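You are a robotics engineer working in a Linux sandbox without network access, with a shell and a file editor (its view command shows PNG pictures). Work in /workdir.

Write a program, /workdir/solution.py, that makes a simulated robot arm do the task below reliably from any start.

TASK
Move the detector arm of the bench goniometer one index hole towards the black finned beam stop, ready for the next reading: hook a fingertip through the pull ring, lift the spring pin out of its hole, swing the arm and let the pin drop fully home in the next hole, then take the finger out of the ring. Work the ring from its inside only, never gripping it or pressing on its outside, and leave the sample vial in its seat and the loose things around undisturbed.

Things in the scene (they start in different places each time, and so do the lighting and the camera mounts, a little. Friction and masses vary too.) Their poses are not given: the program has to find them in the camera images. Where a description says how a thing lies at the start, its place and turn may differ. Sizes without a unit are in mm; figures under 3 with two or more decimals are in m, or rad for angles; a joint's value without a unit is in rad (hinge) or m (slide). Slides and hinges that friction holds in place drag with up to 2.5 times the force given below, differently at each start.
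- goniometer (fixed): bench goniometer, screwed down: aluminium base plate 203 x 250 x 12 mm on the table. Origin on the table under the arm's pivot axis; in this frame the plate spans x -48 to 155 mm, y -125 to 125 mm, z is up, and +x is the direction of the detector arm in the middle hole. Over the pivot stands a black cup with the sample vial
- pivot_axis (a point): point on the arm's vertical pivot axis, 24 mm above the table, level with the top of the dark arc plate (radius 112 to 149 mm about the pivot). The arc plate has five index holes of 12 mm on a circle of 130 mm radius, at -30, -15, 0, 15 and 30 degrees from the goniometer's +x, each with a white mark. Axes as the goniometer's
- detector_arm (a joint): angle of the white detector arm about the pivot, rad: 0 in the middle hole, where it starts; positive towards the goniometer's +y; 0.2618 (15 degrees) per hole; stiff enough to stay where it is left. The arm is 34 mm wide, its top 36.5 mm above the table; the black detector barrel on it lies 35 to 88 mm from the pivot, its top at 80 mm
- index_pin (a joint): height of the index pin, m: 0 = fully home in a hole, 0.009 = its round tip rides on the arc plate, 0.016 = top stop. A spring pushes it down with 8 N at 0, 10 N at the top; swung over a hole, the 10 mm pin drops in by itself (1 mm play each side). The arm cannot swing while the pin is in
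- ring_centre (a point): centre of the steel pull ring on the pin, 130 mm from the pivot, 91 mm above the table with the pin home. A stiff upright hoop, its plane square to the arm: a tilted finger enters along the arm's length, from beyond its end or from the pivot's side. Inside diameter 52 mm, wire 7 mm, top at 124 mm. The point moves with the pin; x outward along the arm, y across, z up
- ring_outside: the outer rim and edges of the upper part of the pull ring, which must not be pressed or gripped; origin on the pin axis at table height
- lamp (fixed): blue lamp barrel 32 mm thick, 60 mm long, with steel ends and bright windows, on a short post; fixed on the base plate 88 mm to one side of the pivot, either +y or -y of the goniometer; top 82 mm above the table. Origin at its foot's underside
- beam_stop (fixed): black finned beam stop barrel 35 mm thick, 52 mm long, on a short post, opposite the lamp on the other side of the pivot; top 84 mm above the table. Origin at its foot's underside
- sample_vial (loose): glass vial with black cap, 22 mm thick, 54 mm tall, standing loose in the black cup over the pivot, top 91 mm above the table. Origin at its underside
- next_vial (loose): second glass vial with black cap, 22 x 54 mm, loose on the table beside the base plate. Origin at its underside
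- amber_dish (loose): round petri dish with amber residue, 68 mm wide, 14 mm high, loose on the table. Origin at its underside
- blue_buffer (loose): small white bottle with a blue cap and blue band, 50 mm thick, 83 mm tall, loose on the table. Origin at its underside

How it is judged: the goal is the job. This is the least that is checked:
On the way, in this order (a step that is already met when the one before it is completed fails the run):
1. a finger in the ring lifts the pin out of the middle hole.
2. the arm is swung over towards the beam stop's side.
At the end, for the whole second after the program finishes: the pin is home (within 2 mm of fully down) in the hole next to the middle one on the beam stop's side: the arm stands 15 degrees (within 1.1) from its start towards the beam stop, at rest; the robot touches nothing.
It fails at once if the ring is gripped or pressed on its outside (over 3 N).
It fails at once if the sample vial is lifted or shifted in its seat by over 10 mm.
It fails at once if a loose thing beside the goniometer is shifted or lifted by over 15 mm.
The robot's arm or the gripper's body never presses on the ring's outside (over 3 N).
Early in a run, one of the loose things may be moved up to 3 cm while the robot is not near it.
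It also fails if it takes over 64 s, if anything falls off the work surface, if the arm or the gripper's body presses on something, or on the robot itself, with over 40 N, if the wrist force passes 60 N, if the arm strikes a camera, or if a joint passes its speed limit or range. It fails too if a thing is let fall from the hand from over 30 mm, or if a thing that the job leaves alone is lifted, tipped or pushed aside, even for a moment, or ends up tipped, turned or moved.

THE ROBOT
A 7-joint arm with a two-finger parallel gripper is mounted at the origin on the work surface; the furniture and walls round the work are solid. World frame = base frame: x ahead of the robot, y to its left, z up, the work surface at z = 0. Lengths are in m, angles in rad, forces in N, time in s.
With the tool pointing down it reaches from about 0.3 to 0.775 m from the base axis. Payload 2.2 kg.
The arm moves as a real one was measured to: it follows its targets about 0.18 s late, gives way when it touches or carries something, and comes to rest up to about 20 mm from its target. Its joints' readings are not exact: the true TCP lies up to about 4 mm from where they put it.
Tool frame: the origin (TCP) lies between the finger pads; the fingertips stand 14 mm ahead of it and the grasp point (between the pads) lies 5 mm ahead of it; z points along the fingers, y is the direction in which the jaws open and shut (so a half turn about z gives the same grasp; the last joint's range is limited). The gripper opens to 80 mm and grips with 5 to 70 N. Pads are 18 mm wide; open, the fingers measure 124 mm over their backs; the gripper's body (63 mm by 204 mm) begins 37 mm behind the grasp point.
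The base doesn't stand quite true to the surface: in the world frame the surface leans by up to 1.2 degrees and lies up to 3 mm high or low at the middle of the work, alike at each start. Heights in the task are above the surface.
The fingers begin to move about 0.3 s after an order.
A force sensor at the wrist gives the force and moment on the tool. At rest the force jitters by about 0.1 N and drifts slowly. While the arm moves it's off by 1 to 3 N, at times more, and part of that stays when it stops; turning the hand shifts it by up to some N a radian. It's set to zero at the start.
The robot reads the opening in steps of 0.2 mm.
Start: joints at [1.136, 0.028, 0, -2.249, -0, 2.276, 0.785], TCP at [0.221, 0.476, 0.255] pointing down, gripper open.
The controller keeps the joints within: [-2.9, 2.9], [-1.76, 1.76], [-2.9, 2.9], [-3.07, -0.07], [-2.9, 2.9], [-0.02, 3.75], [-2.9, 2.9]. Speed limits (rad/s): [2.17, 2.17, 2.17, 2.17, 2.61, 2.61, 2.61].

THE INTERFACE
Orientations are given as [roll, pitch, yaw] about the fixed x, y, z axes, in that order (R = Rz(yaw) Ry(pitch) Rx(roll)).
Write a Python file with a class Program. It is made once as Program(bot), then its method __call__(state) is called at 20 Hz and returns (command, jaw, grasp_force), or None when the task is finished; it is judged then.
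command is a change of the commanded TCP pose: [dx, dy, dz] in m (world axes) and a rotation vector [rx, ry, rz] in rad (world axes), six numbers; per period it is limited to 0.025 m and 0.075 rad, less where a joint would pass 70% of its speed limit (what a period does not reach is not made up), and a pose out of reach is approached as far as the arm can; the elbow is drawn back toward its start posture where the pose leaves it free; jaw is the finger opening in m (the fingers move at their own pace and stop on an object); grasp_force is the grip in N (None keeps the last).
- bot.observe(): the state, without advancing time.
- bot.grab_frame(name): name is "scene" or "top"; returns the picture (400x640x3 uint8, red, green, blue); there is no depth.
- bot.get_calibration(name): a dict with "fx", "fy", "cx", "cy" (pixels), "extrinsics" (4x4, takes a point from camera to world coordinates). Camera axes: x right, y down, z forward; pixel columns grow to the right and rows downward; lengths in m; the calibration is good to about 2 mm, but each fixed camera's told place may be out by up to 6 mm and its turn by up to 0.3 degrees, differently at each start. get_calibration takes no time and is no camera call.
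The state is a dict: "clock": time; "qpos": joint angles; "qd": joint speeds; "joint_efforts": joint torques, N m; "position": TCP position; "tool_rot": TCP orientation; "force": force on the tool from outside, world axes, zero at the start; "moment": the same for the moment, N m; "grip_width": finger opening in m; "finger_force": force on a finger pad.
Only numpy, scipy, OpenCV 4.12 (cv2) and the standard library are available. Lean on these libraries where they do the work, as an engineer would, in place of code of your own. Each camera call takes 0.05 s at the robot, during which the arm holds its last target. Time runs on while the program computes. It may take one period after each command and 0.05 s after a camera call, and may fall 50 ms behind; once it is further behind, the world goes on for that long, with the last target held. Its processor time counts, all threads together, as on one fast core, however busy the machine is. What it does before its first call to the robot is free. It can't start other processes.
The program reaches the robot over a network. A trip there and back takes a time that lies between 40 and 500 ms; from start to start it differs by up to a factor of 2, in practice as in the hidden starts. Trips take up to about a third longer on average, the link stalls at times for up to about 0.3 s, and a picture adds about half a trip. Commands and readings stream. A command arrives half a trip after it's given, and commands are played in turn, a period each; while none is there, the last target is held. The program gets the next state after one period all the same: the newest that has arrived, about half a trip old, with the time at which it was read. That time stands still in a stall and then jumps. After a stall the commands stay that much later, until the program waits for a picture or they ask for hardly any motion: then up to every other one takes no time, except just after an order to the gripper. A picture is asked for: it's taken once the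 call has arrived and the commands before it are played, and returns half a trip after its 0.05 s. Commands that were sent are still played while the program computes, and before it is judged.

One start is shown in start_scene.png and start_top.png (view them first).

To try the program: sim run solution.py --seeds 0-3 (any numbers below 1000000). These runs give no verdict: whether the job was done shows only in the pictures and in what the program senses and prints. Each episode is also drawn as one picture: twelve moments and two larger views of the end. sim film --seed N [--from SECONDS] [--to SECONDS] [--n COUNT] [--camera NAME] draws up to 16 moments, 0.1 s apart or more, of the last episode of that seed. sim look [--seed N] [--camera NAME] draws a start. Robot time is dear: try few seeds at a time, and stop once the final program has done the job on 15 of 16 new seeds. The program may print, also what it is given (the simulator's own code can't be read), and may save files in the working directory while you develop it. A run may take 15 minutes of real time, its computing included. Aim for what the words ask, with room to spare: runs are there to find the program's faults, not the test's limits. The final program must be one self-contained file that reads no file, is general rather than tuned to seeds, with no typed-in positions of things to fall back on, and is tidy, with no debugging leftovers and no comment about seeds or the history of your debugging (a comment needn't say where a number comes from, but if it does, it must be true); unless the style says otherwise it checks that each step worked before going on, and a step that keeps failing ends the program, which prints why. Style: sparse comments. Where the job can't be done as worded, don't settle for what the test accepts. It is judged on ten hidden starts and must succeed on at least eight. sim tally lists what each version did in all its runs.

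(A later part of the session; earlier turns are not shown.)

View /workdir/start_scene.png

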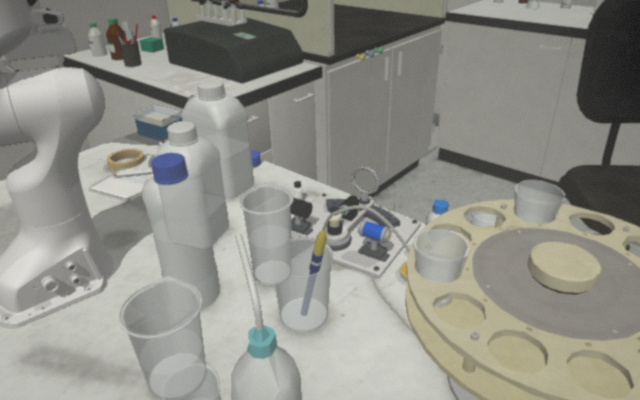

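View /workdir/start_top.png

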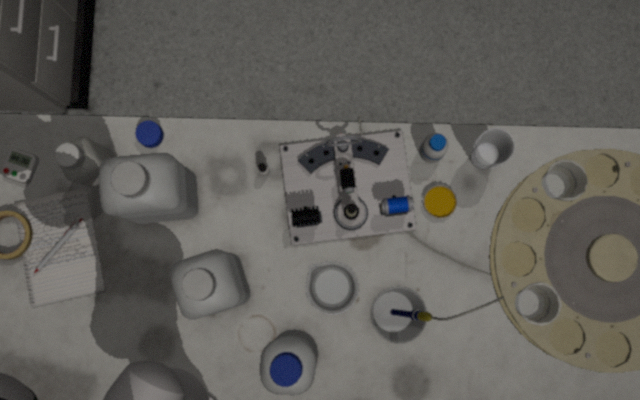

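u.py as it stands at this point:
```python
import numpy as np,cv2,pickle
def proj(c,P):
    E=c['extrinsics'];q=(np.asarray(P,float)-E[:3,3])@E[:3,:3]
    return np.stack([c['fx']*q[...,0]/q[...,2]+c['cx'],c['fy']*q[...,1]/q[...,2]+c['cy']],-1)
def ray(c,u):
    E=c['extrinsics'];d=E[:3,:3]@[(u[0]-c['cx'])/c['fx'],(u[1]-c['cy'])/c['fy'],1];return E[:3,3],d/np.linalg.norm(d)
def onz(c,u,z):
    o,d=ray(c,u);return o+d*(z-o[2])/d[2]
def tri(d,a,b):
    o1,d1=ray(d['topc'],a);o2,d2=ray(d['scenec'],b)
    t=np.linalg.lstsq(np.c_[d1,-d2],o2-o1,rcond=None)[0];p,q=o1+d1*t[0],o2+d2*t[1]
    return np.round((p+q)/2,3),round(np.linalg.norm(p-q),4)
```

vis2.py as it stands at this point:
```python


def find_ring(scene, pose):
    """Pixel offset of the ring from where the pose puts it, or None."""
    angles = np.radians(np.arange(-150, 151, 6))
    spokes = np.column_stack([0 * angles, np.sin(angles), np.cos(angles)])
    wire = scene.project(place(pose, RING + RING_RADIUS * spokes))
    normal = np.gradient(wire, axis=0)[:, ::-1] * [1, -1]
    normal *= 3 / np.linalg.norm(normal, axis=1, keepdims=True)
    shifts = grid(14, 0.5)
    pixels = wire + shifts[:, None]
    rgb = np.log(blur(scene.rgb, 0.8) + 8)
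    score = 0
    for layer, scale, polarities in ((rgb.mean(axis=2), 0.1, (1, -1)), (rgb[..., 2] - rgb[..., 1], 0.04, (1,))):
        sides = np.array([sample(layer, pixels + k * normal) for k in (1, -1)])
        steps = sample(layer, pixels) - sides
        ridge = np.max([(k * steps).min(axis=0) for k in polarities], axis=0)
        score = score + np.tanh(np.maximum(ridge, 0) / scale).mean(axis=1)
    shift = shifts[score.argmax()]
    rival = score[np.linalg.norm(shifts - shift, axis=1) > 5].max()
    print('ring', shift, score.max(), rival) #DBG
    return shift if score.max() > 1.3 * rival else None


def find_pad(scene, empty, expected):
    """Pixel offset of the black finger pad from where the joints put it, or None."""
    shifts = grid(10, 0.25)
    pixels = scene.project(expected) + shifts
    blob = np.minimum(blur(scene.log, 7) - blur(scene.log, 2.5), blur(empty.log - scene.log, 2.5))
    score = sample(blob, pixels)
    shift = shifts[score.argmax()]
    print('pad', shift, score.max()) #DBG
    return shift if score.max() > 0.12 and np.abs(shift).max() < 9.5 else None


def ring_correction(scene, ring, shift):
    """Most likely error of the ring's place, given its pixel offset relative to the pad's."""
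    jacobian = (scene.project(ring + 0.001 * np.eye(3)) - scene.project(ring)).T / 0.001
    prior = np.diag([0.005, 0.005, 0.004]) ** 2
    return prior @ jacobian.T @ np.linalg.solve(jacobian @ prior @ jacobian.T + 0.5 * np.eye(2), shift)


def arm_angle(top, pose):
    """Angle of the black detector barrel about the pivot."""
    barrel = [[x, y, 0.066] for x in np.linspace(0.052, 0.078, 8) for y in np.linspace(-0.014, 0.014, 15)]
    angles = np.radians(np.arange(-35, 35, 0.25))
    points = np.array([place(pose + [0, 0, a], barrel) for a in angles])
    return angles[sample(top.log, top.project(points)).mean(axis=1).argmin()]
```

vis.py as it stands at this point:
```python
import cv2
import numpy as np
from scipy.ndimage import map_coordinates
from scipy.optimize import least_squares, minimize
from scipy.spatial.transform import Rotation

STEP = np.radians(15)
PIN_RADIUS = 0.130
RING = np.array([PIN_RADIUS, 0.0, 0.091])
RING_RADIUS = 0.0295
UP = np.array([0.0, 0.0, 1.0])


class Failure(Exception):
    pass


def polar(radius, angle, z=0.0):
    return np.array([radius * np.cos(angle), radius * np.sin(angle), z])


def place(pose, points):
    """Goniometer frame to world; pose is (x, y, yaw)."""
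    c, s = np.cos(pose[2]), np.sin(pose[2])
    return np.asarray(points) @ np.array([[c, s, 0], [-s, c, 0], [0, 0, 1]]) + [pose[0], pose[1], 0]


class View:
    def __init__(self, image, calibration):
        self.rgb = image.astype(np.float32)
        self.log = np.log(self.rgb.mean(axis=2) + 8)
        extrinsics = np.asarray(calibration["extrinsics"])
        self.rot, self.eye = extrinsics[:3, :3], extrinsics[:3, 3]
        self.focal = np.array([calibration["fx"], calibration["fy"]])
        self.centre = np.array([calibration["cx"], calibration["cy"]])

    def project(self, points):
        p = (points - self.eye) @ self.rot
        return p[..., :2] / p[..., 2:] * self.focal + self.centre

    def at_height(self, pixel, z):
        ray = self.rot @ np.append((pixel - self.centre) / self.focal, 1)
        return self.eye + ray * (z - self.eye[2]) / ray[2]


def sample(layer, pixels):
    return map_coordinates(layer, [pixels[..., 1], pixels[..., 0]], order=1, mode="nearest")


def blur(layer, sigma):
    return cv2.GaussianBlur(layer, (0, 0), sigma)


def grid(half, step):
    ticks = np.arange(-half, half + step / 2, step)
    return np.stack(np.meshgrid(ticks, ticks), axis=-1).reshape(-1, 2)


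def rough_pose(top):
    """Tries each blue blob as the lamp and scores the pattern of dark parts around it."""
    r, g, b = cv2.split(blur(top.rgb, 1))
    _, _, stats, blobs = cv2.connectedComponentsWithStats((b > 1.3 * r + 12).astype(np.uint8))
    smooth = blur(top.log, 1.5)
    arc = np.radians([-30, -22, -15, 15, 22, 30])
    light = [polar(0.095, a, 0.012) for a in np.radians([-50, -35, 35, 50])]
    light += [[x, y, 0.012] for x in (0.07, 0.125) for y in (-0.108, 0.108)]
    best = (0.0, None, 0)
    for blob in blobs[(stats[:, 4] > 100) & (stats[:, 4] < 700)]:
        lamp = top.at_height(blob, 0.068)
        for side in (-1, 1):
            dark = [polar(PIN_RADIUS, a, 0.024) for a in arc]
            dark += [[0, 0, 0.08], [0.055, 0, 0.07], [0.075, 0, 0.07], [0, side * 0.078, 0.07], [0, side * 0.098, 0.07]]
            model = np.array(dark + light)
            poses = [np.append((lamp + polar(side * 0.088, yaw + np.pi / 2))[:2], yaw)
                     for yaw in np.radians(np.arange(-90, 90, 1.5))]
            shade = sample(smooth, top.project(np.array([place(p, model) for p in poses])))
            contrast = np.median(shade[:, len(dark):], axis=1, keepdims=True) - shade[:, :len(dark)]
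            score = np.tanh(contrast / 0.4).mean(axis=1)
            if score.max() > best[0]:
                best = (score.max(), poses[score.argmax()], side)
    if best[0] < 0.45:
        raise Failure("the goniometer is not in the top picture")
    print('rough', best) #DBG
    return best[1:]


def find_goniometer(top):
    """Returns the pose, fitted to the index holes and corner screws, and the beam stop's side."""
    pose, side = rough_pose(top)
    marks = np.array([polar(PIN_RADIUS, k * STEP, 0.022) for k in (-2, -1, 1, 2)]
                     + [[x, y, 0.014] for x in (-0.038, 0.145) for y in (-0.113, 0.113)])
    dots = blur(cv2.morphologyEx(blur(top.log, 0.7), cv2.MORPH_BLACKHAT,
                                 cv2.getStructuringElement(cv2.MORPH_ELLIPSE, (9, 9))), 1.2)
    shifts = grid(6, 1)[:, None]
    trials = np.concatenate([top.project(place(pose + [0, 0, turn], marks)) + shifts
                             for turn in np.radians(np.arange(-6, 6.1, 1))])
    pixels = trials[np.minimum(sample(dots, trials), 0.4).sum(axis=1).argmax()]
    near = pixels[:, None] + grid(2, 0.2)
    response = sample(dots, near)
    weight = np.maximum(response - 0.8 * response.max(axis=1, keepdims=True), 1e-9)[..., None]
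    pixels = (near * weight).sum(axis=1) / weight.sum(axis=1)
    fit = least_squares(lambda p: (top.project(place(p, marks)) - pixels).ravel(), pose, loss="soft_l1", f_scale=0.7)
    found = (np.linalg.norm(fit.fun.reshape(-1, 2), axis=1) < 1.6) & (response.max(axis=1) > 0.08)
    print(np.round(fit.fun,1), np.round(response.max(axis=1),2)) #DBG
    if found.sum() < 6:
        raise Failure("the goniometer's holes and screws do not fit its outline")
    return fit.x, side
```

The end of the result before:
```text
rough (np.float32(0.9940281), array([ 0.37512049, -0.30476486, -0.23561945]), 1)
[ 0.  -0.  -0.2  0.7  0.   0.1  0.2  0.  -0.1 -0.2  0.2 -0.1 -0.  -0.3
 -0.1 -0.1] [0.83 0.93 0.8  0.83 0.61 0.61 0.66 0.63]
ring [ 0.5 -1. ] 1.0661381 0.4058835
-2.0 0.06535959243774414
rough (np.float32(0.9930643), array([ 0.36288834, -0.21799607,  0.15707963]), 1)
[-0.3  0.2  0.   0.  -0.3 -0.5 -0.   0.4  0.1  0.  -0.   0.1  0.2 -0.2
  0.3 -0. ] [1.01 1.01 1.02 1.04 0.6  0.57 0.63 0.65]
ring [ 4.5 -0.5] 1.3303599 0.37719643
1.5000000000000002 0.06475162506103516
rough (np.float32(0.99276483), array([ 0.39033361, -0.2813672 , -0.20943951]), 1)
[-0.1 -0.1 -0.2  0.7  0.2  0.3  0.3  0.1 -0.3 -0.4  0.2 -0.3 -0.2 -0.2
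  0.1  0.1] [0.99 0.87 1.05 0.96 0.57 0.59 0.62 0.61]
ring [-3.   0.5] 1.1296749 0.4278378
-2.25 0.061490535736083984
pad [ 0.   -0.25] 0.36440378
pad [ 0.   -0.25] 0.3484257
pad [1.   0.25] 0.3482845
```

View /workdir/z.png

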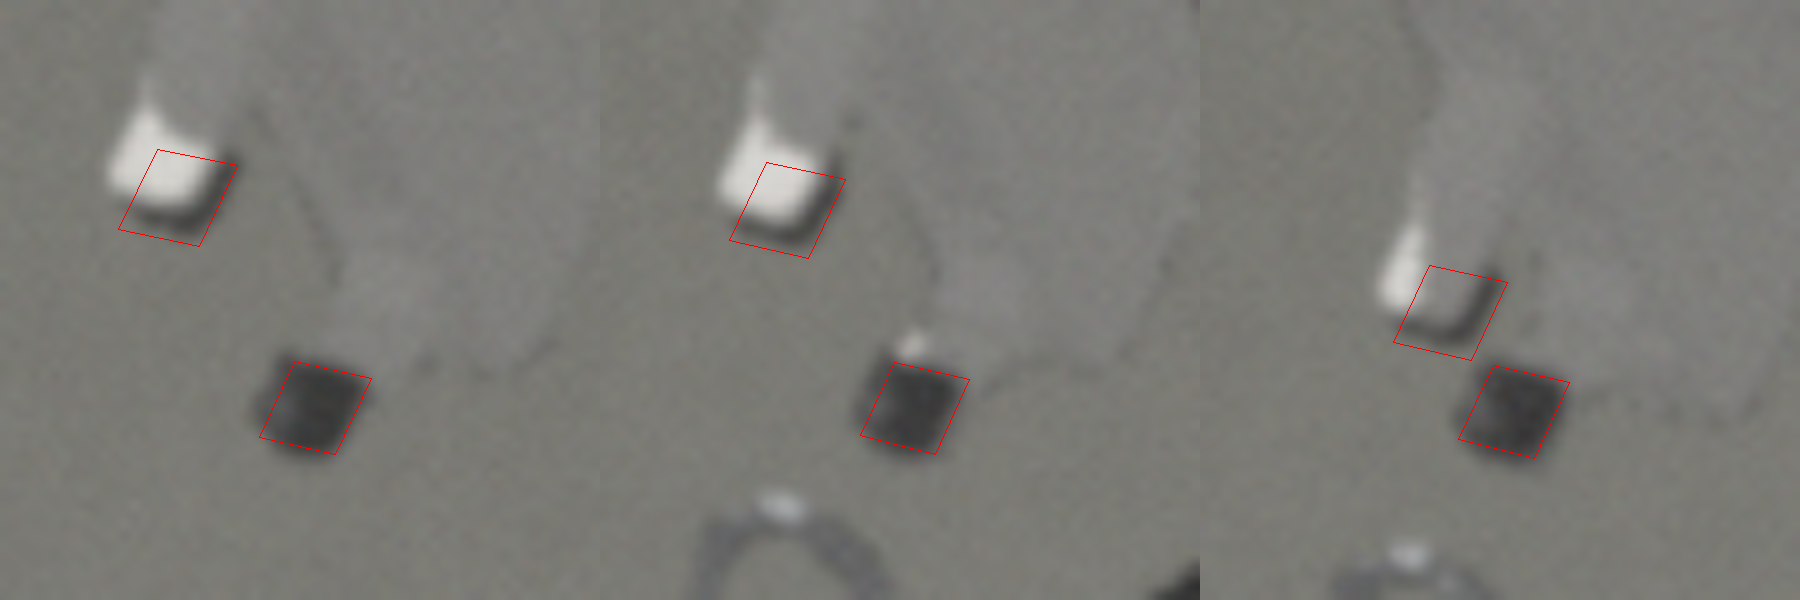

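```bash
cd /workdir; python3 - <<'E'
v=open('vis.py').read(); v2=open('vis2.py').read(); v2=v2[:v2.index('\n\ndef arm_angle')]
v='"""Indexes the goniometer\'s detector arm one hole towards the beam stop by its pull ring."""\nfrom collections import deque\n\n'+v
v=v.replace('''UP = np.array([0.0, 0.0, 1.0])
''','''UP = np.array([0.0, 0.0, 1.0])

PERIOD = 0.05
JAW = 0.08
PAD = np.array([0.0, -JAW / 2, 0.005])  # centre of the lower finger's pad, tool frame
HOOK = np.array([0.0, -JAW / 2, -0.001])  # where that pad carries the ring
MAX_REACH = 0.70  # shoulder to wrist, with the elbow still bent
LIFT = 0.0125
CLEARANCE = 0.016  # of the hook under the wire while it enters and leaves
STANDOFF = 0.036
TOUCH = 3.5
''')
main='''

def hand_rotation(yaw, tilt, skew):
    """Fingers point down and in along the arm, one above the other."""
    return Rotation.from_euler("ZYZ", [yaw, np.pi + tilt, -np.pi / 2]) * Rotation.from_euler("y", skew)


def wrist_reach(hook, rot):
    axis = rot.apply(UP)
    offset = hook - rot.apply(HOOK) - 0.2104 * axis - 0.333 * UP
    along = offset @ axis
    return np.hypot(along, np.linalg.norm(offset - along * axis) - 0.088)


def flattest_tilt(hook, yaw, skew):
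    for tilt in np.radians(np.arange(58, 29, -2)):
        if wrist_reach(hook, hand_rotation(yaw, tilt, skew)) < MAX_REACH:
            break
    return tilt


def ease(duration):
    count = max(2, round(duration / PERIOD))
    return (1 - np.cos(np.pi * np.arange(1, count + 1) / count)) / 2


class Program:
    def __init__(self, bot):
        self.bot = bot
        self.forces = deque(maxlen=8)
        self.zero = np.zeros(3)
        state = bot.observe()
        self.read(state)
        self.sent, self.sent_rot = np.array(state["position"]), self.rot
        self.goal = self.hook
        self.trail = deque([self.goal], maxlen=6)
        self.bias = np.zeros(3)
        self.script = self.run()
        self.log=[];self.pics=[];self.tag='' #DBG

    def __call__(self, state):
        self.read(state)
        self.log.append(dict(state,hook=self.hook,goal=self.goal,bias=self.bias.copy(),f=self.force,tag=self.tag)) #DBG
        try:
            command = next(self.script, None)
        except Failure as failure:
            print(f"Gave up: {failure}.")
            command = None
        if command is None: import pickle;k=int(self.pics[0][1].sum())%100000;print('key',k);pickle.dump((self.log,self.pics,self.pose,self.offset,self.side),open(f'/workdir/data/r{k}.pkl','wb')) #DBG
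        return None if command is None else (command, JAW, 40.0)

    def read(self, state):
        self.clock = state["clock"]
        self.rot = Rotation.from_euler("xyz", state["tool_rot"])
        self.hook = state["position"] + self.rot.apply(HOOK)
        self.forces.append(np.array(state["force"]))
        self.force = np.mean(list(self.forces)[-2:], axis=0) - self.zero

    def look(self, camera):
        im=self.bot.grab_frame(camera);c=self.bot.get_calibration(camera);self.pics.append((camera,im,c,self.bot.observe()));return View(im,c) #DBG
        return View(self.bot.grab_frame(camera), self.bot.get_calibration(camera))

    def step(self, goal, rot, gain=2.0):
        """One command for the hook; an integrator takes out the arm's sag and stiction."""
        self.bias = np.clip(self.bias + gain * PERIOD * (self.trail[0] - self.hook), -0.035, 0.035)
        self.goal = goal
        self.trail.append(goal)
        target = goal + self.bias - rot.apply(HOOK)
        command = np.concatenate([target - self.sent, (rot * self.sent_rot.inv()).as_rotvec()])
        self.sent, self.sent_rot = target, rot
        return command

    def move(self, goal, duration, rot=None, dwell=0.0, until=lambda: False, gain=2.0):
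        """Straight move; returns True if `until` cut it short."""
        start, start_rot = self.goal, self.sent_rot
        turn = np.zeros(3) if rot is None else (rot * start_rot.inv()).as_rotvec()
        for s in np.append(ease(duration), np.ones(round(dwell / PERIOD))):
            if until():
                return True
            yield self.step(start + s * (goal - start), Rotation.from_rotvec(s * turn) * start_rot, gain)
        return False

    def tare(self):
        yield from self.move(self.goal, 0.5, gain=0)
        self.zero = np.mean(self.forces, axis=0)
        self.force = np.zeros(3)

    def load(self):
        return np.linalg.norm(self.force)

    def spot(self, angle, height=0.0, out=0.0):
        """A point relative to the ring's centre, with the pin home and the arm at `angle`."""
        return place(self.pose + [0, 0, angle], RING + [out, 0, height]) + self.offset

    def hand(self, angle):
        return hand_rotation(self.pose[2] + angle, self.tilt, self.skew)

    def outside(self, angle, height):
        """Hook place and hand rotation beyond the arm's end, tilted no more than reach allows."""
        hook, yaw = self.spot(angle, height, STANDOFF), self.pose[2] + angle
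        return hook, hand_rotation(yaw, min(self.tilt, flattest_tilt(hook, yaw, self.skew)), self.skew)

    def pad_height(self):
        """Height over the ring's centre at which the sloping pad crosses the ring's plane."""
        offset = self.hook - self.spot(self.angle)
        return offset[2] - offset @ polar(1, self.pose[2] + self.angle) / np.tan(self.tilt)

    def run(self):
        self.survey()
        yield from self.approach()
        yield from self.enter()
        try:
            yield from self.lift()
            yield from self.swing()
            yield from self.seat()
        except Failure:
            yield from self.leave()
            raise
        yield from self.leave()
        self.inspect()

    def survey(self):
        for tries_left in (2, 1, 0):
            try:
                self.pose, self.side = find_goniometer(self.look("top"))
                break
            except Failure:
                if not tries_left:
                    raise
        self.empty = self.look("scene")
        self.ring_shift = find_ring(self.empty, self.pose)
        self.offset = np.zeros(3)
        self.angle = 0.0
        options = [(min(flattest_tilt(self.spot(a, 0.01), self.pose[2] + a, skew) for a in (0, self.side * STEP)), skew)
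                   for skew in np.radians([0, 8, 16, 24])]
        self.tilt, self.skew = max(options, key=lambda option: option[0] - 0.1 * option[1])
        # Pad height at which it meets the wire; lift() replaces this with the felt value.
        self.home = RING_RADIUS - 0.002 - 0.0035 / np.sin(self.tilt)
        print('pose',self.pose,self.side,np.degrees([self.tilt,self.skew])) #DBG

    def approach(self):
        """Arcs round the base above the bottles, then comes down beyond the ring."""
        goal, rot = self.outside(0, 0.065)
        yield from self.move(np.append(self.goal[:2], 0.42), 1.4, gain=0)
        start, start_rot = self.goal, self.sent_rot
        ends = np.array([[np.hypot(p[0], p[1]), np.arctan2(p[1], p[0])] for p in (start, goal)])
        turn = (hand_rotation(self.pose[2] + self.skew, 0, 0) * start_rot.inv()).as_rotvec()[2] % -(2 * np.pi)
        for s in ease(3.5):
            yield self.step(polar(*(ends[0] + s * (ends[1] - ends[0])), start[2]),
                            Rotation.from_rotvec(s * turn * UP) * start_rot, gain=0)
        yield from self.move(goal, 3.0, rot, dwell=0.4, gain=0)
        self.tag='view' #DBG
        yield from self.align()

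    def align(self):
        """Sees pad and ring in the same camera, so that its errors and the joints' cancel."""
        yield from self.move(self.goal, 0.8)
        yield from self.tare()
        scene = self.look("scene")
        pad_shift = find_pad(scene, self.empty, self.hook + self.rot.apply(PAD - HOOK))
        if self.ring_shift is None:
            print("The ring is not clear in the scene picture; going by the top picture.")
            return
        shift = self.ring_shift / 2 if pad_shift is None else self.ring_shift - pad_shift
        self.offset = ring_correction(scene, place(self.pose, RING), shift)
        print('offset',self.offset*1e3) #DBG

    def enter(self):
        for _ in range(3):
            height = self.home - CLEARANCE
            goal, rot = self.outside(0, height + 0.014)
            self.tag='stand' #DBG
            yield from self.move(goal, 1.6, rot, dwell=0.7)
            yield from self.tare()
            self.tag='enter' #DBG
            bumped = yield from self.move(self.spot(0, height), 3.0, self.hand(0), dwell=0.4,
                                          until=lambda: self.load() > 2.2)
            if not bumped:
                return
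            print('bump',self.force) #DBG
            across = polar(1, self.pose[2] + np.pi / 2)
            self.offset = self.offset + 0.005 * (self.force @ across * across + self.force[2] * UP) / self.load()
            yield from self.move(self.hook + polar(0.008, self.pose[2]), 0.2, gain=0)
        yield from self.leave()
        raise Failure("the finger keeps meeting something on its way into the ring")

    def lift(self):
        yield from self.tare()
        self.tag='touch' #DBG
        for height in np.arange(self.home - CLEARANCE, self.home + 0.014, 0.009 * PERIOD):
            yield self.step(self.spot(0, height), self.sent_rot)
            if self.force[2] > TOUCH:
                break
        else:
            raise Failure("the finger did not meet the ring")
        print('home',self.home*1e3,self.pad_height()*1e3) #DBG
        self.home = self.pad_height()
        self.tag='lift' #DBG
        yield from self.move(self.spot(0, self.home + LIFT), 1.2, dwell=3.0,
                             until=lambda: self.pad_height() > self.home + LIFT - 0.001 or self.load() > 22)
        if self.pad_height() < self.home + 0.010 or self.force[2] < TOUCH:
            raise Failure("the pin did not come out of its hole")

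    def swing(self):
        self.tag='swing' #DBG
        for s in np.append(ease(4.0), np.ones(16)):
            self.angle = s * self.side * STEP
            yield self.step(self.spot(self.angle, self.home + LIFT), self.hand(self.angle))
            if self.load() > 28:
                raise Failure("the detector arm does not swing")

    def seat(self):
        self.tag='lower' #DBG
        yield from self.move(self.spot(self.angle, self.home - CLEARANCE), 3.5, dwell=0.6)

    def leave(self):
        self.tag='leave' #DBG
        height = self.home - CLEARANCE
        goal, rot = self.outside(self.angle, height + 0.014)
        yield from self.move(goal, 2.2, rot, dwell=0.3)
        goal, rot = self.outside(self.angle, 0.08)
        yield from self.move(goal, 1.3, rot, dwell=0.4, gain=0)

    def inspect(self):
        shift = find_ring(self.look("scene"), self.pose + [0, 0, self.side * STEP])
        self.look('top') #DBG
'''
open('dev.py','w').write(v+v2+main)
E
sed -i "/print('rough'/d;/print(np.round(fit.fun/d" dev.py
cat > show.py <<'E'
import sys
from u import *
np.set_printoptions(precision=1,suppress=True,linewidth=200,floatmode='fixed')
L,P,pose,off,side=pickle.load(open(f'data/r{sys.argv[1]}.pkl','rb'))
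def cyl(p):
    d=p-off-[pose[0],pose[1],0];a=np.arctan2(d[1],d[0])
    return np.array([np.hypot(*d[:2])-.13,(a-pose[2])*.13,d[2]-.091])*1e3,a
for s in L[::int(sys.argv[2])]:
    if not s['tag'] or (len(sys.argv)>3 and s['tag'] not in sys.argv[3:]):continue
    h,a=cyl(s['hook']);R=np.array([[np.cos(a),np.sin(a),0],[-np.sin(a),np.cos(a),0],[0,0,1]])
    print('%.2f'%s['clock'],s['tag'],'h',h,'g',cyl(s['goal'])[0],'b',R@s['bias']*1e3,'f',R@s['f'],'%.1f'%(s['grip_width']*1e3))
print(L[-60]['qpos'])
E
sim run dev.py --seeds 0
```

```text
seed 0: ran (25.78 s)
  peaks (forces smoothed over 0.04 s; joint_speed as a share of its limit): {'wrist_N': 10.04, 'joint_speed': 0.25}
  printed:
    ring [ 0.5 -0.5] 1.0529524 0.39804772
    pose [ 0.3747985  -0.30351645 -0.21792321] 1 [58.  0.]
    pad [ 0.5  -0.75] 0.36075604
    offset [-0.24380098 -0.1722812  -0.36293701]
    Gave up: the finger did not meet the ring.
    key 13602
seed 0 drawn, picture: /workdir/pics/film_5_0.png
1 run
```

```bash
cd /workdir; python3 show.py 13602 4
```

View /workdir/pics/film_5_0.png

```text
8.67 view h [33.6  3.1 61.5] g [36.2  0.2 65.4] b [ 0.6 -0.8  0.9] f [  0.4 -11.8  -1.2] 79.9
8.87 view h [34.0  2.9 62.5] g [36.2  0.2 65.4] b [ 1.5 -2.2  2.3] f [  0.2 -11.4  -1.4] 79.9
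9.07 view h [34.6  2.0 64.3] g [36.2  0.2 65.4] b [ 2.3 -3.5  3.2] f [  0.3 -11.8  -1.1] 79.9
9.27 view h [35.5  0.8 65.5] g [36.2  0.2 65.4] b [ 2.8 -4.1  3.4] f [  0.5 -11.8  -1.1] 79.9
9.45 view h [36.2  0.1 65.8] g [36.2  0.2 65.4] b [ 3.0 -4.3  3.3] f [  0.6 -11.6  -1.1] 79.9
9.67 view h [36.8 -0.3 65.5] g [36.2  0.2 65.4] b [ 3.0 -4.2  3.3] f [  0.7 -11.7  -1.2] 79.9
9.87 view h [37.0 -0.3 65.4] g [36.2  0.2 65.4] b [ 3.0 -4.2  3.3] f [  0.7 -11.8  -1.3] 79.9
10.25 stand h [37.0 -0.3 65.5] g [36.2  0.2 63.7] b [ 2.7 -4.0  3.3] f [-0.0 -0.1  0.2] 79.9
10.45 stand h [37.0 -0.2 65.0] g [36.2  0.1 58.9] b [ 2.3 -3.8  3.2] f [-0.1  0.1  0.2] 79.9
10.65 stand h [36.3  0.2 62.2] g [36.1  0.1 51.8] b [ 2.1 -3.7  2.8] f [ 0.3 -0.0  0.5] 79.9
10.85 stand h [34.8  0.6 56.6] g [36.1  0.1 43.4] b [ 2.2 -3.8  1.9] f [-0.2 -0.2  0.3] 79.9
11.06 stand h [34.4  0.6 47.8] g [36.1  0.1 35.0] b [ 2.9 -4.1  0.7] f [ 0.3  0.3 -0.0] 79.9
11.25 stand h [34.4  0.3 38.2] g [36.0  0.0 27.8] b [ 3.6 -4.3 -0.1] f [-0.4  0.3 -0.1] 79.9
11.45 stand h [34.3  0.1 29.2] g [36.0  0.0 23.0] b [ 4.2 -4.4 -0.3] f [ 0.2 -0.1 -0.5] 79.9
11.65 stand h [34.0  0.2 23.0] g [36.0  0.0 21.4] b [ 5.0 -4.4 -0.1] f [-0.0  0.2  0.2] 79.9
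11.85 stand h [34.1  0.3 20.7] g [36.0  0.0 21.4] b [ 5.8 -4.6  0.3] f [0.1 0.2 0.0] 79.9
12.05 stand h [35.6  0.1 20.9] g [36.0  0.0 21.4] b [ 6.4 -4.7  0.6] f [ 0.3  0.1 -0.3] 79.9
12.25 stand h [36.9 -0.1 21.2] g [36.0  0.0 21.4] b [ 6.3 -4.7  0.7] f [0.2 0.3 0.0] 79.9
12.45 stand h [37.4 -0.3 21.0] g [36.0  0.0 21.4] b [ 6.1 -4.7  0.7] f [-0.2  0.3  0.0] 79.9
12.65 stand h [37.3 -0.3 21.0] g [36.0  0.0 21.4] b [ 6.1 -4.7  0.7] f [0.0 0.4 0.1] 79.9
12.86 stand h [37.3 -0.2 21.0] g [36.0  0.0 21.4] b [ 6.1 -4.7  0.7] f [-0.1  0.4  0.0] 79.9
13.05 enter h [37.3 -0.2 20.9] g [35.6  0.0 21.2] b [ 5.6 -4.5  0.9] f [ 0.1 -0.1 -0.0] 79.9
13.26 enter h [37.3 -0.3 20.9] g [34.4 -0.0 20.8] b [ 5.0 -4.4  1.1] f [ 0.1 -0.0  0.1] 79.9
13.45 enter h [37.2 -0.4 20.8] g [32.6 -0.0 20.0] b [ 4.3 -4.3  1.2] f [-0.1 -0.0  0.1] 79.9
13.65 enter h [36.7 -0.8 19.9] g [30.0 -0.0 19.1] b [ 3.2 -4.0  1.2] f [-0.1 -0.2 -0.1] 79.9
13.85 enter h [35.6 -1.1 18.5] g [27.0  0.0 17.9] b [ 1.5 -3.5  1.4] f [ 0.1 -0.3  0.2] 79.9
14.05 enter h [32.8 -1.2 17.4] g [23.6  0.0 16.5] b [-0.5 -2.9  1.8] f [-0.2  0.2  0.3] 79.9
14.25 enter h [28.5 -1.4 15.3] g [19.9  0.0 15.1] b [-2.4 -2.3  2.2] f [ 0.1 -0.2  0.1] 79.9
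14.45 enter h [23.2 -1.4 12.6] g [16.1  0.0 13.6] b [-3.7 -1.7  3.0] f [ 0.1 -0.4 -0.1] 79.9
14.65 enter h [18.1 -1.4 10.6] g [12.4  0.0 12.2] b [-4.5 -1.0  4.2] f [ 0.0 -0.3 -0.2] 79.9
14.86 enter h [13.2 -1.2  9.8] g [ 9.0  0.0 10.9] b [-4.7 -0.4  5.5] f [-0.0 -0.2 -0.1] 79.9
15.05 enter h [ 9.3 -1.0  9.9] g [6.0 0.0 9.7] b [-4.6  0.1  6.4] f [-0.2 -0.5 -0.1] 79.9
15.24 enter h [ 6.1 -0.6 10.3] g [3.4 0.0 8.7] b [-4.4  0.5  6.7] f [-0.1 -0.4  0.0] 79.9
15.45 enter h [ 3.3  0.3 10.6] g [1.6 0.0 8.0] b [-4.1  0.6  6.3] f [-0.1 -0.3 -0.1] 79.9
15.65 enter h [ 1.3  0.9 10.7] g [0.4 0.0 7.5] b [-3.8  0.4  5.5] f [ 0.3 -0.6 -0.3] 79.9
15.86 enter h [-0.1  1.1 10.5] g [0.0 0.0 7.4] b [-3.5  0.0  4.4] f [-0.0 -0.1 -0.3] 79.9
16.05 enter h [-0.7  1.1  9.6] g [0.0 0.0 7.4] b [-3.3 -0.4  3.3] f [-0.2 -0.1 -0.1] 79.9
16.25 enter h [-1.2  1.2  8.3] g [0.0 0.0 7.4] b [-2.9 -0.9  2.7] f [-0.1 -0.2 -0.2] 79.9
16.40 enter h [-1.5  1.2  7.6] g [0.0 0.0 7.4] b [-2.9 -0.9  2.7] f [-0.5 -0.4  0.0] 79.9
16.65 enter h [-1.6  1.2  7.2] g [0.0 0.0 7.4] b [-2.9 -0.9  2.7] f [-0.2 -0.1 -0.1] 79.9
16.85 touch h [-1.7  1.2  7.2] g [0.0 0.0 7.8] b [-2.6 -1.1  2.7] f [ 0.1  0.0 -0.1] 79.9
17.05 touch h [-1.7  1.2  7.2] g [0.0 0.0 9.6] b [-1.9 -1.6  2.8] f [ 0.1 -0.0  0.0] 79.9
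17.25 touch h [-1.9  1.1  7.3] g [ 0.0  0.0 11.4] b [-1.2 -2.1  3.1] f [ 0.1 -0.1 -0.1] 79.9
17.45 touch h [-2.5  1.1  7.7] g [ 0.0  0.0 13.2] b [-0.4 -2.5  4.0] f [ 0.0 -0.3 -0.2] 79.9
17.64 touch h [-2.4  1.0  9.4] g [ 0.0  0.0 15.0] b [ 0.7 -2.9  5.4] f [-0.0 -0.1 -0.8] 79.9
17.85 touch h [-1.3  1.0 13.0] g [ 0.0  0.0 16.8] b [ 1.5 -3.3  6.5] f [-0.1  0.2 -0.2] 79.9
18.06 touch h [-0.2  0.8 16.5] g [ 0.0  0.0 18.6] b [ 1.8 -3.7  6.9] f [0.0 0.1 0.0] 79.9
18.25 touch h [ 0.4  0.4 18.8] g [ 0.0  0.0 20.4] b [ 1.8 -4.0  6.7] f [-0.1 -0.3 -0.3] 79.9
18.45 touch h [ 0.6  0.0 20.1] g [ 0.0  0.0 22.2] b [ 1.6 -4.1  6.5] f [ 0.1 -0.3 -0.1] 79.9
18.65 touch h [ 0.7 -0.3 21.0] g [ 0.0  0.0 24.0] b [ 1.4 -4.0  6.6] f [ 0.0 -0.2 -0.1] 79.9
18.86 touch h [ 0.7 -0.5 21.8] g [ 0.0  0.0 25.8] b [ 1.1 -3.9  7.1] f [-0.0 -0.0 -0.2] 79.9
19.05 touch h [ 0.7 -0.7 22.7] g [ 0.0  0.0 27.6] b [ 0.9 -3.6  8.0] f [ 0.3 -0.5 -0.2] 79.9
19.25 touch h [ 0.7 -0.7 24.6] g [ 0.0  0.0 29.4] b [ 0.6 -3.3  9.0] f [-0.2 -0.1 -0.9] 79.9
19.45 touch h [ 0.8 -0.8 24.8] g [ 0.0  0.0 31.2] b [ 0.3 -3.0 10.3] f [-0.2 -0.2 -2.6] 80.1
19.65 touch h [ 0.8 -0.8 25.0] g [ 0.0  0.0 33.0] b [-0.0 -2.7 12.2] f [-0.2  0.0 -3.9] 80.1
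19.85 touch h [ 0.8 -0.8 25.2] g [ 0.0  0.0 34.8] b [-0.3 -2.4 14.7] f [-0.5  0.0 -5.7] 80.1
20.05 touch h [ 0.7 -0.8 25.4] g [ 0.0  0.0 36.6] b [-0.6 -2.1 17.9] f [-0.6 -0.1 -7.8] 80.1
20.25 leave h [ 0.7 -0.8 26.2] g [ 0.4 -0.0 36.9] b [-0.9 -1.8 21.7] f [-0.5 -0.1 -9.2] 80.1
20.45 leave h [ 0.9 -0.9 29.8] g [ 2.2  0.0 36.1] b [-1.2 -1.4 25.4] f [-0.9 -0.6 -9.5] 80.1
20.66 leave h [ 2.0 -1.5 33.4] g [ 5.3  0.0 34.8] b [-1.5 -1.0 27.6] f [-0.7 -1.0 -9.9] 80.1
20.85 leave h [ 2.8 -1.8 35.7] g [ 9.4  0.0 33.0] b [-1.4 -0.3 28.3] f [-1.5 -1.6 -9.6] 80.1
21.06 leave h [ 4.2 -2.1 36.8] g [14.2  0.0 30.9] b [-0.3  0.4 27.6] f [-1.8 -1.8 -9.4] 80.1
21.26 leave h [ 8.3 -3.0 36.1] g [19.3  0.0 28.7] b [ 1.5  1.5 26.1] f [-1.4 -1.3 -8.3] 80.1
21.45 leave h [13.7 -1.5 40.6] g [24.3 -0.0 26.5] b [ 3.3  2.7 23.8] f [-0.1  0.2 -0.5] 79.9
21.65 leave h [21.2  1.0 48.3] g [28.8  0.0 24.5] b [ 4.7  2.8 17.3] f [0.2 0.4 0.5] 79.9
21.85 leave h [27.4  1.8 45.0] g [32.4  0.0 22.9] b [5.3 2.2 8.8] f [0.6 0.2 0.8] 79.9
22.05 leave h [32.1  1.8 36.4] g [34.9  0.0 21.9] b [5.2 1.3 1.6] f [0.1 0.1 0.7] 79.9
22.15 leave h [33.7  1.7 31.0] g [36.0  0.0 21.4] b [ 5.1  0.4 -2.5] f [ 0.5  0.0 -0.2] 79.9
22.45 leave h [35.6  1.0 20.7] g [36.0  0.0 21.4] b [ 5.2 -0.3 -4.3] f [0.4 0.3 0.0] 79.9
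22.65 leave h [36.1  0.7 20.0] g [36.0  0.0 21.6] b [ 5.3 -0.6 -4.0] f [ 0.3 -0.0  0.4] 79.9
22.86 leave h [36.0  0.2 18.4] g [36.0  0.0 26.6] b [ 5.3 -0.6 -4.0] f [0.6 0.3 0.0] 79.9
23.05 leave h [35.8 -0.0 18.0] g [36.0  0.0 37.1] b [ 5.3 -0.6 -4.0] f [ 0.5 -0.0  0.4] 79.9
23.25 leave h [36.2 -0.1 18.4] g [36.0  0.0 50.7] b [ 5.3 -0.6 -4.0] f [0.2 0.1 0.2] 79.9
23.45 leave h [39.0 -0.5 23.1] g [36.0  0.0 64.3] b [ 5.3 -0.6 -4.0] f [ 0.3 -0.0 -0.1] 79.9
23.65 leave h [40.3 -0.4 36.0] g [36.0  0.0 74.8] b [ 5.3 -0.6 -4.0] f [ 0.5 -0.3 -0.2] 79.9
23.81 leave h [40.8 -0.1 48.3] g [36.0  0.0 79.8] b [ 5.3 -0.6 -4.0] f [ 1.0  0.2 -0.0] 79.9
24.05 leave h [41.2  0.3 62.7] g [36.0  0.0 80.0] b [ 5.3 -0.6 -4.0] f [ 0.2 -0.0 -0.1] 79.9
24.06 leave h [41.2  0.3 63.1] g [36.0  0.0 80.0] b [ 5.3 -0.6 -4.0] f [ 0.4  0.0 -0.4] 79.9
[-0.4  1.0 -0.2 -1.0 -0.2  1.1  2.0]
```

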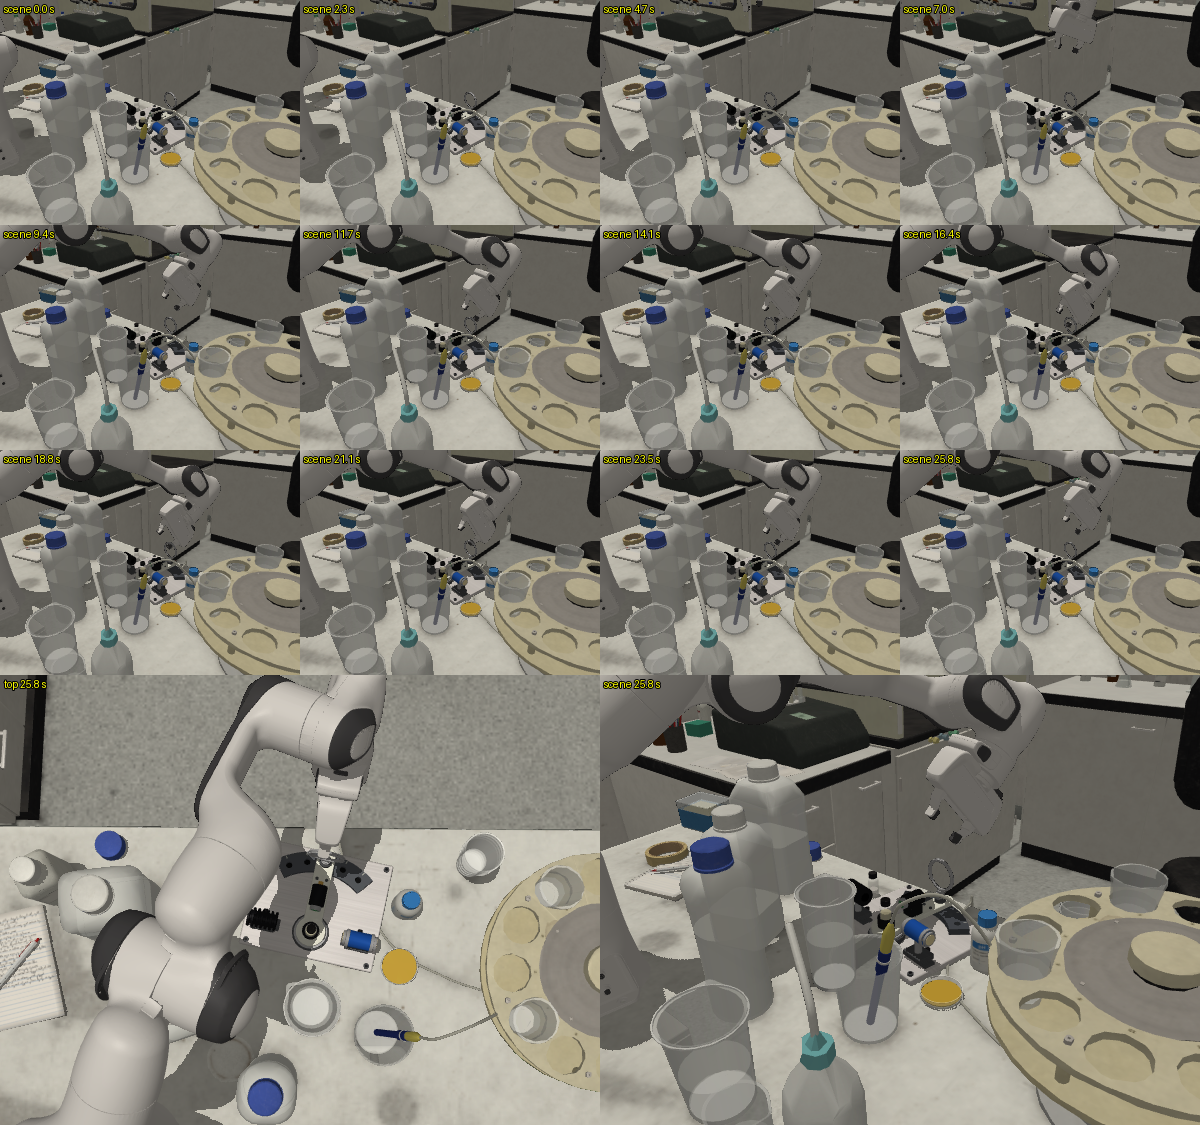

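```bash
cd /workdir; python3 - <<'E'
s=open('dev.py').read()
s=s.replace("if self.force[2] > TOUCH:","if self.carrying():").replace("or self.force[2] < TOUCH","or not self.carrying()")
s=s.replace("    def spot(","    def carrying(self):\n        return self.force[2] < -TOUCH\n\n    def spot(")
s=s.replace("-0.035, 0.035","-0.06, 0.06").replace("self.home + 0.014, 0.009","self.home + 0.022, 0.009")
s=s.replace("""        except Failure:
            yield from self.leave()""","""        except Failure:
            yield from self.seat()
            yield from self.leave()""")
open('dev.py','w').write(s)
E
sim run dev.py --seeds 0; python3 show.py 13602 3 lift swing lower leave
```

```text
seed 0: ran (35.94 s, 0.05 s of it while the program computed)
  peaks (forces smoothed over 0.04 s; joint_speed as a share of its limit): {'wrist_N': 10.61, 'joint_speed': 0.25}
  printed:
    ring [ 0.5 -0.5] 1.0529524 0.39804772
    pose [ 0.3747985  -0.30351645 -0.21792321] 1 [58.  0.]
    pad [ 0.5  -0.75] 0.3622429
    offset [-0.24380098 -0.1722812  -0.36293701]
    home 23.37287558823266 24.555622062619385
    ring [-0.5 -1. ] 1.2426193 0.3488712
    key 13602
seed 0 drawn, picture: /workdir/pics/film_6_0.png
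1 run
19.83 lift h [ 0.8 -0.8 25.2] g [ 0.0  0.0 33.2] b [-0.2 -2.6 13.8] f [-0.5 -0.1 -5.0] 80.1
19.98 lift h [ 0.7 -0.8 25.3] g [ 0.0  0.0 33.6] b [-0.4 -2.3 16.0] f [-0.7 -0.2 -6.1] 80.1
20.13 lift h [ 0.7 -0.8 25.4] g [ 0.0  0.0 34.3] b [-0.6 -2.1 18.3] f [-0.8 -0.1 -7.3] 80.1
20.28 lift h [ 0.7 -0.8 25.5] g [ 0.0  0.0 35.0] b [-0.8 -1.8 20.7] f [-0.9 -0.3 -8.8] 80.1
20.43 lift h [ 0.7 -0.8 26.2] g [ 0.0  0.0 35.8] b [-1.0 -1.6 23.2] f [-0.6 -0.3 -9.2] 80.1
20.58 lift h [ 0.7 -0.8 28.7] g [ 0.0  0.0 36.5] b [-1.2 -1.3 25.6] f [-0.5 -0.3 -9.4] 80.1
20.73 lift h [ 0.7 -0.8 31.7] g [ 0.0  0.0 36.9] b [-1.5 -1.1 27.3] f [ -0.8  -0.4 -10.1] 80.1
20.88 lift h [ 0.7 -0.8 34.3] g [ 0.0  0.0 37.1] b [-1.7 -0.8 28.4] f [-1.1 -0.6 -9.7] 80.1
21.04 lift h [ 0.7 -0.8 36.0] g [ 0.0  0.0 37.1] b [-1.9 -0.6 28.9] f [ -1.4  -0.7 -10.2] 80.1
21.18 lift h [ 0.7 -0.8 36.7] g [ 0.0  0.0 37.1] b [-2.1 -0.3 29.2] f [ -1.4  -0.6 -10.2] 80.1
21.33 swing h [ 0.8 -0.8 36.9] g [ 0.0  0.1 37.1] b [-2.3 -0.1 29.3] f [ -1.4  -0.6 -10.2] 80.1
21.48 swing h [ 0.8 -0.8 37.1] g [-0.0  0.5 37.1] b [-2.6  0.1 29.3] f [ -1.6  -0.7 -10.2] 80.1
21.63 swing h [ 0.8 -0.8 37.2] g [ 0.0  1.1 37.1] b [-2.8  0.4 29.3] f [ -1.8  -0.8 -10.4] 80.1
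21.79 swing h [ 0.7 -0.7 37.5] g [ 0.0  1.9 37.1] b [-3.0  0.7 29.2] f [ -1.1  -1.1 -10.4] 80.1
21.93 swing h [ 0.7 -0.2 38.1] g [ 0.0  2.9 37.1] b [-3.2  1.2 29.0] f [ -0.5  -1.5 -10.0] 80.1
22.08 swing h [ 0.5  1.3 38.8] g [ 0.0  4.1 37.1] b [-3.4  1.6 28.6] f [ -0.1  -1.5 -10.2] 80.1
22.15 swing h [ 0.3  2.3 39.1] g [-0.0  5.5 37.1] b [-3.5  1.8 28.0] f [  0.2  -1.5 -10.8] 80.1
22.39 swing h [ 0.1  5.5 39.5] g [ 0.0  7.0 37.1] b [-3.6  2.3 27.4] f [  0.1  -1.3 -10.6] 80.1
22.53 swing h [-0.0  6.4 39.4] g [-0.0  8.7 37.1] b [-3.5  2.1 26.7] f [  0.4  -1.3 -10.2] 80.1
22.68 swing h [ 0.0  6.8 39.2] g [-0.0 10.5 37.1] b [-3.5  2.1 26.0] f [  0.4  -1.7 -10.1] 80.1
22.83 swing h [-0.0  8.1 38.8] g [ 0.0 12.4 37.1] b [-3.5  2.4 25.4] f [  0.5  -1.4 -10.1] 80.1
22.98 swing h [-0.0  9.9 38.2] g [-0.0 14.4 37.1] b [-3.5  2.8 25.0] f [-0.1 -1.4 -9.8] 80.1
23.13 swing h [-0.1 11.9 37.5] g [ 0.0 16.3 37.1] b [-3.4  3.2 24.7] f [ 0.2 -1.9 -9.5] 80.1
23.28 swing h [-0.1 14.0 37.0] g [ 0.0 18.4 37.1] b [-3.3  3.6 24.6] f [-0.3 -1.8 -9.6] 80.1
23.43 swing h [-0.2 16.3 36.7] g [ 0.0 20.3 37.1] b [-3.2  3.9 24.7] f [-0.1 -1.7 -9.5] 80.1
23.58 swing h [-0.3 18.7 36.5] g [ 0.0 22.3 37.1] b [-3.1  4.2 24.8] f [ 0.2 -1.6 -9.7] 80.1
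23.73 swing h [-0.4 21.1 36.5] g [ 0.0 24.1 37.1] b [-2.9  4.3 25.0] f [-0.6 -2.1 -9.5] 80.1
23.88 swing h [-0.5 23.4 36.5] g [ 0.0 25.9 37.1] b [-2.7  4.3 25.1] f [-0.1 -1.9 -9.8] 80.1
24.03 swing h [-0.5 25.6 36.6] g [ 0.0 27.6 37.1] b [-2.5  4.2 25.3] f [ -0.3  -1.9 -10.0] 80.1
24.06 swing h [-0.5 25.9 36.6] g [ 0.0 29.0 37.1] b [-2.3  4.0 25.4] f [ -0.3  -1.8 -10.4] 80.1
24.33 swing h [-0.6 29.3 36.7] g [ 0.0 30.4 37.1] b [-2.0  4.4 25.6] f [ -0.3  -2.0 -10.0] 80.1
24.48 swing h [-0.6 30.8 36.7] g [ 0.0 31.5 37.1] b [-1.8  4.0 25.7] f [-0.4 -2.2 -9.8] 80.1
24.63 swing h [-0.6 31.8 36.7] g [ 0.0 32.5 37.1] b [-1.6  3.7 25.8] f [-0.3 -1.7 -9.8] 80.1
24.78 swing h [-0.6 33.1 36.8] g [ 0.0 33.2 37.1] b [-1.4  3.4 25.9] f [-1.0 -1.7 -9.9] 80.1
24.93 swing h [-0.6 34.3 36.9] g [ 0.0 33.7 37.1] b [-1.2  3.0 26.0] f [ -0.7  -1.6 -10.0] 80.1
25.08 swing h [-0.6 35.0 37.0] g [-0.0 34.0 37.1] b [-1.0  2.5 26.0] f [ -0.4  -1.9 -10.4] 80.1
25.23 swing h [-0.6 35.5 37.1] g [ 0.0 34.0 37.1] b [-0.8  2.0 26.0] f [ -0.4  -2.1 -10.3] 80.1
25.38 swing h [-0.6 35.7 37.2] g [ 0.0 34.0 37.1] b [-0.6  1.5 26.0] f [ -0.5  -1.8 -10.3] 80.1
25.54 swing h [-0.5 35.7 37.3] g [ 0.0 34.0 37.1] b [-0.4  1.0 25.9] f [ -0.3  -1.7 -10.2] 80.1
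25.68 swing h [-0.5 35.7 37.5] g [ 0.0 34.0 37.1] b [-0.3  0.5 25.8] f [ -0.4  -1.5 -10.2] 80.1
25.83 swing h [-0.5 35.6 37.8] g [ 0.0 34.0 37.1] b [-0.1  0.0 25.6] f [ -0.3  -1.2 -10.0] 80.1
25.99 swing h [-0.5 35.6 38.0] g [ 0.0 34.0 37.1] b [ 0.0 -0.4 25.4] f [-0.2 -1.0 -9.8] 80.1
26.14 lower h [-0.4 35.5 38.2] g [ 0.0 34.0 36.9] b [ 0.2 -0.9 25.1] f [-0.1 -0.7 -9.9] 80.1
26.28 lower h [-0.3 35.4 38.3] g [ 0.0 34.0 36.5] b [ 0.3 -1.3 24.8] f [ 0.3 -0.8 -9.8] 80.1
26.44 lower h [-0.2 35.3 38.5] g [ 0.0 34.0 35.9] b [ 0.4 -1.7 24.3] f [  0.3  -0.7 -10.0] 80.1
26.58 lower h [-0.0 35.1 38.5] g [ 0.0 34.0 35.0] b [ 0.4 -2.1 23.8] f [ 0.4 -0.5 -9.8] 80.1
26.73 lower h [ 0.2 34.8 38.6] g [ 0.0 34.0 33.9] b [ 0.4 -2.3 23.1] f [ 0.5 -0.5 -9.8] 80.1
26.88 lower h [ 0.3 34.7 38.6] g [ 0.0 34.0 32.7] b [ 0.3 -2.6 22.1] f [ 0.4 -0.5 -9.9] 80.1
26.92 lower h [ 0.3 34.7 38.6] g [ 0.0 34.0 31.2] b [ 0.2 -2.7 20.9] f [ 0.7 -0.5 -9.9] 80.1
27.19 lower h [ 0.8 34.2 37.9] g [ 0.0 34.0 29.6] b [ 0.1 -2.9 19.2] f [ 1.0 -0.1 -9.4] 80.1
27.33 lower h [ 0.8 34.2 36.8] g [ 0.0 34.0 27.8] b [-0.1 -2.9 17.5] f [ 1.5  0.1 -9.7] 80.1
27.48 lower h [ 0.8 34.2 35.0] g [ 0.0 34.0 26.0] b [-0.4 -3.0 15.6] f [ 1.5  0.3 -8.8] 80.1
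27.63 lower h [ 0.8 34.1 32.7] g [ 0.0 34.0 24.1] b [-0.6 -3.0 13.9] f [ 1.6  0.5 -7.8] 80.1
27.78 lower h [ 0.8 33.9 30.6] g [ 0.0 34.0 22.2] b [-0.8 -3.0 12.2] f [ 1.6  0.4 -7.8] 80.1
27.93 lower h [ 0.8 33.8 27.8] g [ 0.0 34.0 20.3] b [-1.1 -2.9 10.7] f [ 2.1  0.1 -5.5] 80.1
28.08 lower h [ 0.9 33.8 27.9] g [ 0.0 34.0 18.4] b [-1.3 -2.9  9.2] f [ 2.1  0.4 -3.9] 80.1
28.23 lower h [ 0.8 33.7 27.8] g [ 0.0 34.0 16.6] b [-1.6 -2.8  7.1] f [ 2.0  0.5 -3.0] 80.1
28.38 lower h [ 0.8 33.6 27.6] g [ 0.0 34.0 15.0] b [-1.8 -2.7  4.5] f [ 2.2  0.3 -1.2] 80.1
28.42 lower h [ 0.8 33.5 27.6] g [ 0.0 34.0 13.4] b [-2.0 -2.5  1.4] f [ 1.9  0.2 -0.4] 80.1
28.68 lower h [-0.8 32.4 25.6] g [ 0.0 34.0 12.1] b [-2.2 -2.4 -2.2] f [1.8 0.1 0.0] 79.9
28.83 lower h [-1.5 32.3 21.6] g [ 0.0 34.0 10.9] b [-1.9 -1.9 -5.3] f [ 1.2 -0.2  0.3] 79.9
28.98 lower h [-2.0 32.2 16.6] g [ 0.0 34.0 10.0] b [-1.4 -1.4 -7.5] f [ 1.6 -0.2  0.5] 79.9
29.13 lower h [-2.5 32.1 11.7] g [ 0.0 34.0  9.3] b [-0.8 -0.8 -8.6] f [ 1.6 -0.3  0.4] 79.9
29.28 lower h [-2.8 32.1  7.2] g [ 0.0 34.0  8.8] b [ 0.0 -0.2 -8.6] f [ 1.3 -0.6 -0.2] 79.9
29.43 lower h [-3.1 32.3  3.7] g [ 0.0 34.0  8.6] b [ 0.9  0.3 -7.5] f [ 1.3 -0.2  0.2] 79.9
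29.57 lower h [-3.2 32.9  1.7] g [ 0.0 34.0  8.6] b [ 1.8  0.8 -5.7] f [ 1.2  0.0 -0.2] 79.9
29.73 lower h [-2.9 33.8  1.0] g [ 0.0 34.0  8.6] b [ 2.8  1.0 -3.5] f [ 1.4 -0.2 -0.2] 79.9
29.89 lower h [-2.5 34.4  1.0] g [ 0.0 34.0  8.6] b [ 3.6  1.0 -1.2] f [ 1.2 -0.4  0.0] 79.9
30.04 lower h [-2.5 34.4  1.0] g [ 0.0 34.0  8.6] b [4.4 0.9 1.1] f [ 1.1 -0.7  0.2] 79.9
30.15 leave h [-2.5 34.5  1.0] g [ 0.2 34.0  8.6] b [5.1 0.8 3.3] f [ 0.9 -0.8  0.2] 79.9
30.33 leave h [-1.5 34.5  1.6] g [ 1.1 34.0  9.0] b [5.9 0.6 5.6] f [ 1.1 -0.6  0.1] 79.9
30.49 leave h [ 0.6 34.8  2.8] g [ 2.9 34.0  9.7] b [6.1 0.4 7.6] f [ 1.7 -0.3  0.0] 79.9
30.63 leave h [ 2.5 34.5  4.1] g [ 5.3 34.0 10.6] b [6.0 0.2 9.3] f [ 1.5 -0.5 -0.1] 79.9
30.78 leave h [ 4.1 34.1  6.5] g [ 8.3 34.0 11.8] b [ 5.7  0.1 10.7] f [1.3 0.1 0.2] 79.9
30.93 leave h [ 5.8 33.9  9.8] g [11.7 34.0 13.1] b [ 5.7  0.2 11.5] f [ 1.2 -0.4  0.4] 79.9
31.08 leave h [ 7.7 33.9 13.7] g [15.4 34.0 14.6] b [ 5.9  0.2 11.6] f [ 1.4 -0.5  0.0] 79.9
31.23 leave h [ 9.9 34.0 17.8] g [19.3 34.0 16.1] b [ 6.6  0.2 10.9] f [ 1.7 -0.1 -0.0] 79.9
31.38 leave h [12.6 34.3 22.0] g [23.1 34.0 17.5] b [7.6 0.2 9.3] f [ 1.4 -0.2  0.2] 79.9
31.53 leave h [16.2 34.5 24.7] g [26.6 34.0 18.9] b [8.9 0.1 7.1] f [ 1.3 -0.2  0.6] 79.9
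31.68 leave h [20.2 34.6 25.6] g [29.8 34.0 20.1] b [10.1 -0.1  4.6] f [ 1.3 -0.0  0.4] 79.9
31.82 leave h [24.2 34.8 25.5] g [32.4 34.0 21.2] b [11.3 -0.4  2.5] f [ 1.7 -0.1  0.4] 79.9
31.82 leave h [24.2 34.8 25.5] g [34.4 34.0 21.9] b [12.6 -0.7  0.8] f [ 1.7 -0.2  0.5] 79.9
32.13 leave h [34.5 35.2 23.4] g [35.6 34.0 22.4] b [13.2 -1.1 -0.3] f [ 1.4 -0.1  0.4] 79.9
32.28 leave h [38.7 35.1 22.0] g [36.0 34.0 22.6] b [12.6 -1.5 -0.7] f [ 1.4 -0.2  0.1] 79.9
32.43 leave h [42.4 35.0 21.0] g [36.0 34.0 22.6] b [11.2 -1.9 -0.5] f [ 1.4 -0.3  0.3] 79.9
32.59 leave h [45.4 34.8 19.7] g [36.0 34.0 22.6] b [ 8.9 -2.3  0.0] f [ 1.4 -0.5  0.3] 79.9
32.73 leave h [46.4 34.3 18.7] g [36.0 34.0 24.4] b [ 8.9 -2.2  0.0] f [ 1.5 -0.4  0.5] 79.9
32.88 leave h [46.0 33.8 18.6] g [36.0 34.0 29.8] b [ 9.0 -2.2  0.0] f [ 1.2 -0.4  0.5] 79.9
33.03 leave h [45.6 33.1 18.9] g [36.0 34.0 37.9] b [ 9.0 -2.2  0.0] f [ 1.1 -0.3  0.7] 79.9
33.18 leave h [45.3 32.7 19.1] g [36.0 34.0 47.8] b [ 9.0 -2.1  0.0] f [ 1.5 -0.0  0.6] 79.9
33.33 leave h [45.5 32.2 20.6] g [36.0 34.0 58.2] b [ 9.0 -2.1  0.0] f [1.6 0.1 0.1] 79.9
33.48 leave h [47.0 31.4 26.6] g [36.0 34.0 67.6] b [ 9.0 -2.0  0.0] f [1.5 0.1 0.1] 79.9
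33.63 leave h [48.8 30.9 36.9] g [36.0 34.0 74.9] b [ 9.0 -2.0  0.0] f [ 1.8 -0.3 -0.2] 79.9
33.79 leave h [50.5 30.6 49.3] g [36.0 34.0 79.2] b [ 9.0 -2.0  0.0] f [ 1.9 -0.4  0.5] 79.9
33.93 leave h [51.1 30.5 59.0] g [36.0 34.0 80.0] b [ 9.0 -2.0  0.0] f [ 1.8 -0.7  0.6] 79.9
34.08 leave h [51.2 30.4 67.0] g [36.0 34.0 80.0] b [ 9.0 -2.0  0.0] f [ 1.6 -0.4  0.8] 79.9
34.23 leave h [51.1 30.4 72.0] g [36.0 34.0 80.0] b [ 9.0 -2.0  0.0] f [ 1.5 -0.3  0.2] 79.9
[-0.2  0.9 -0.2 -1.2 -0.3  1.2  1.9]
```

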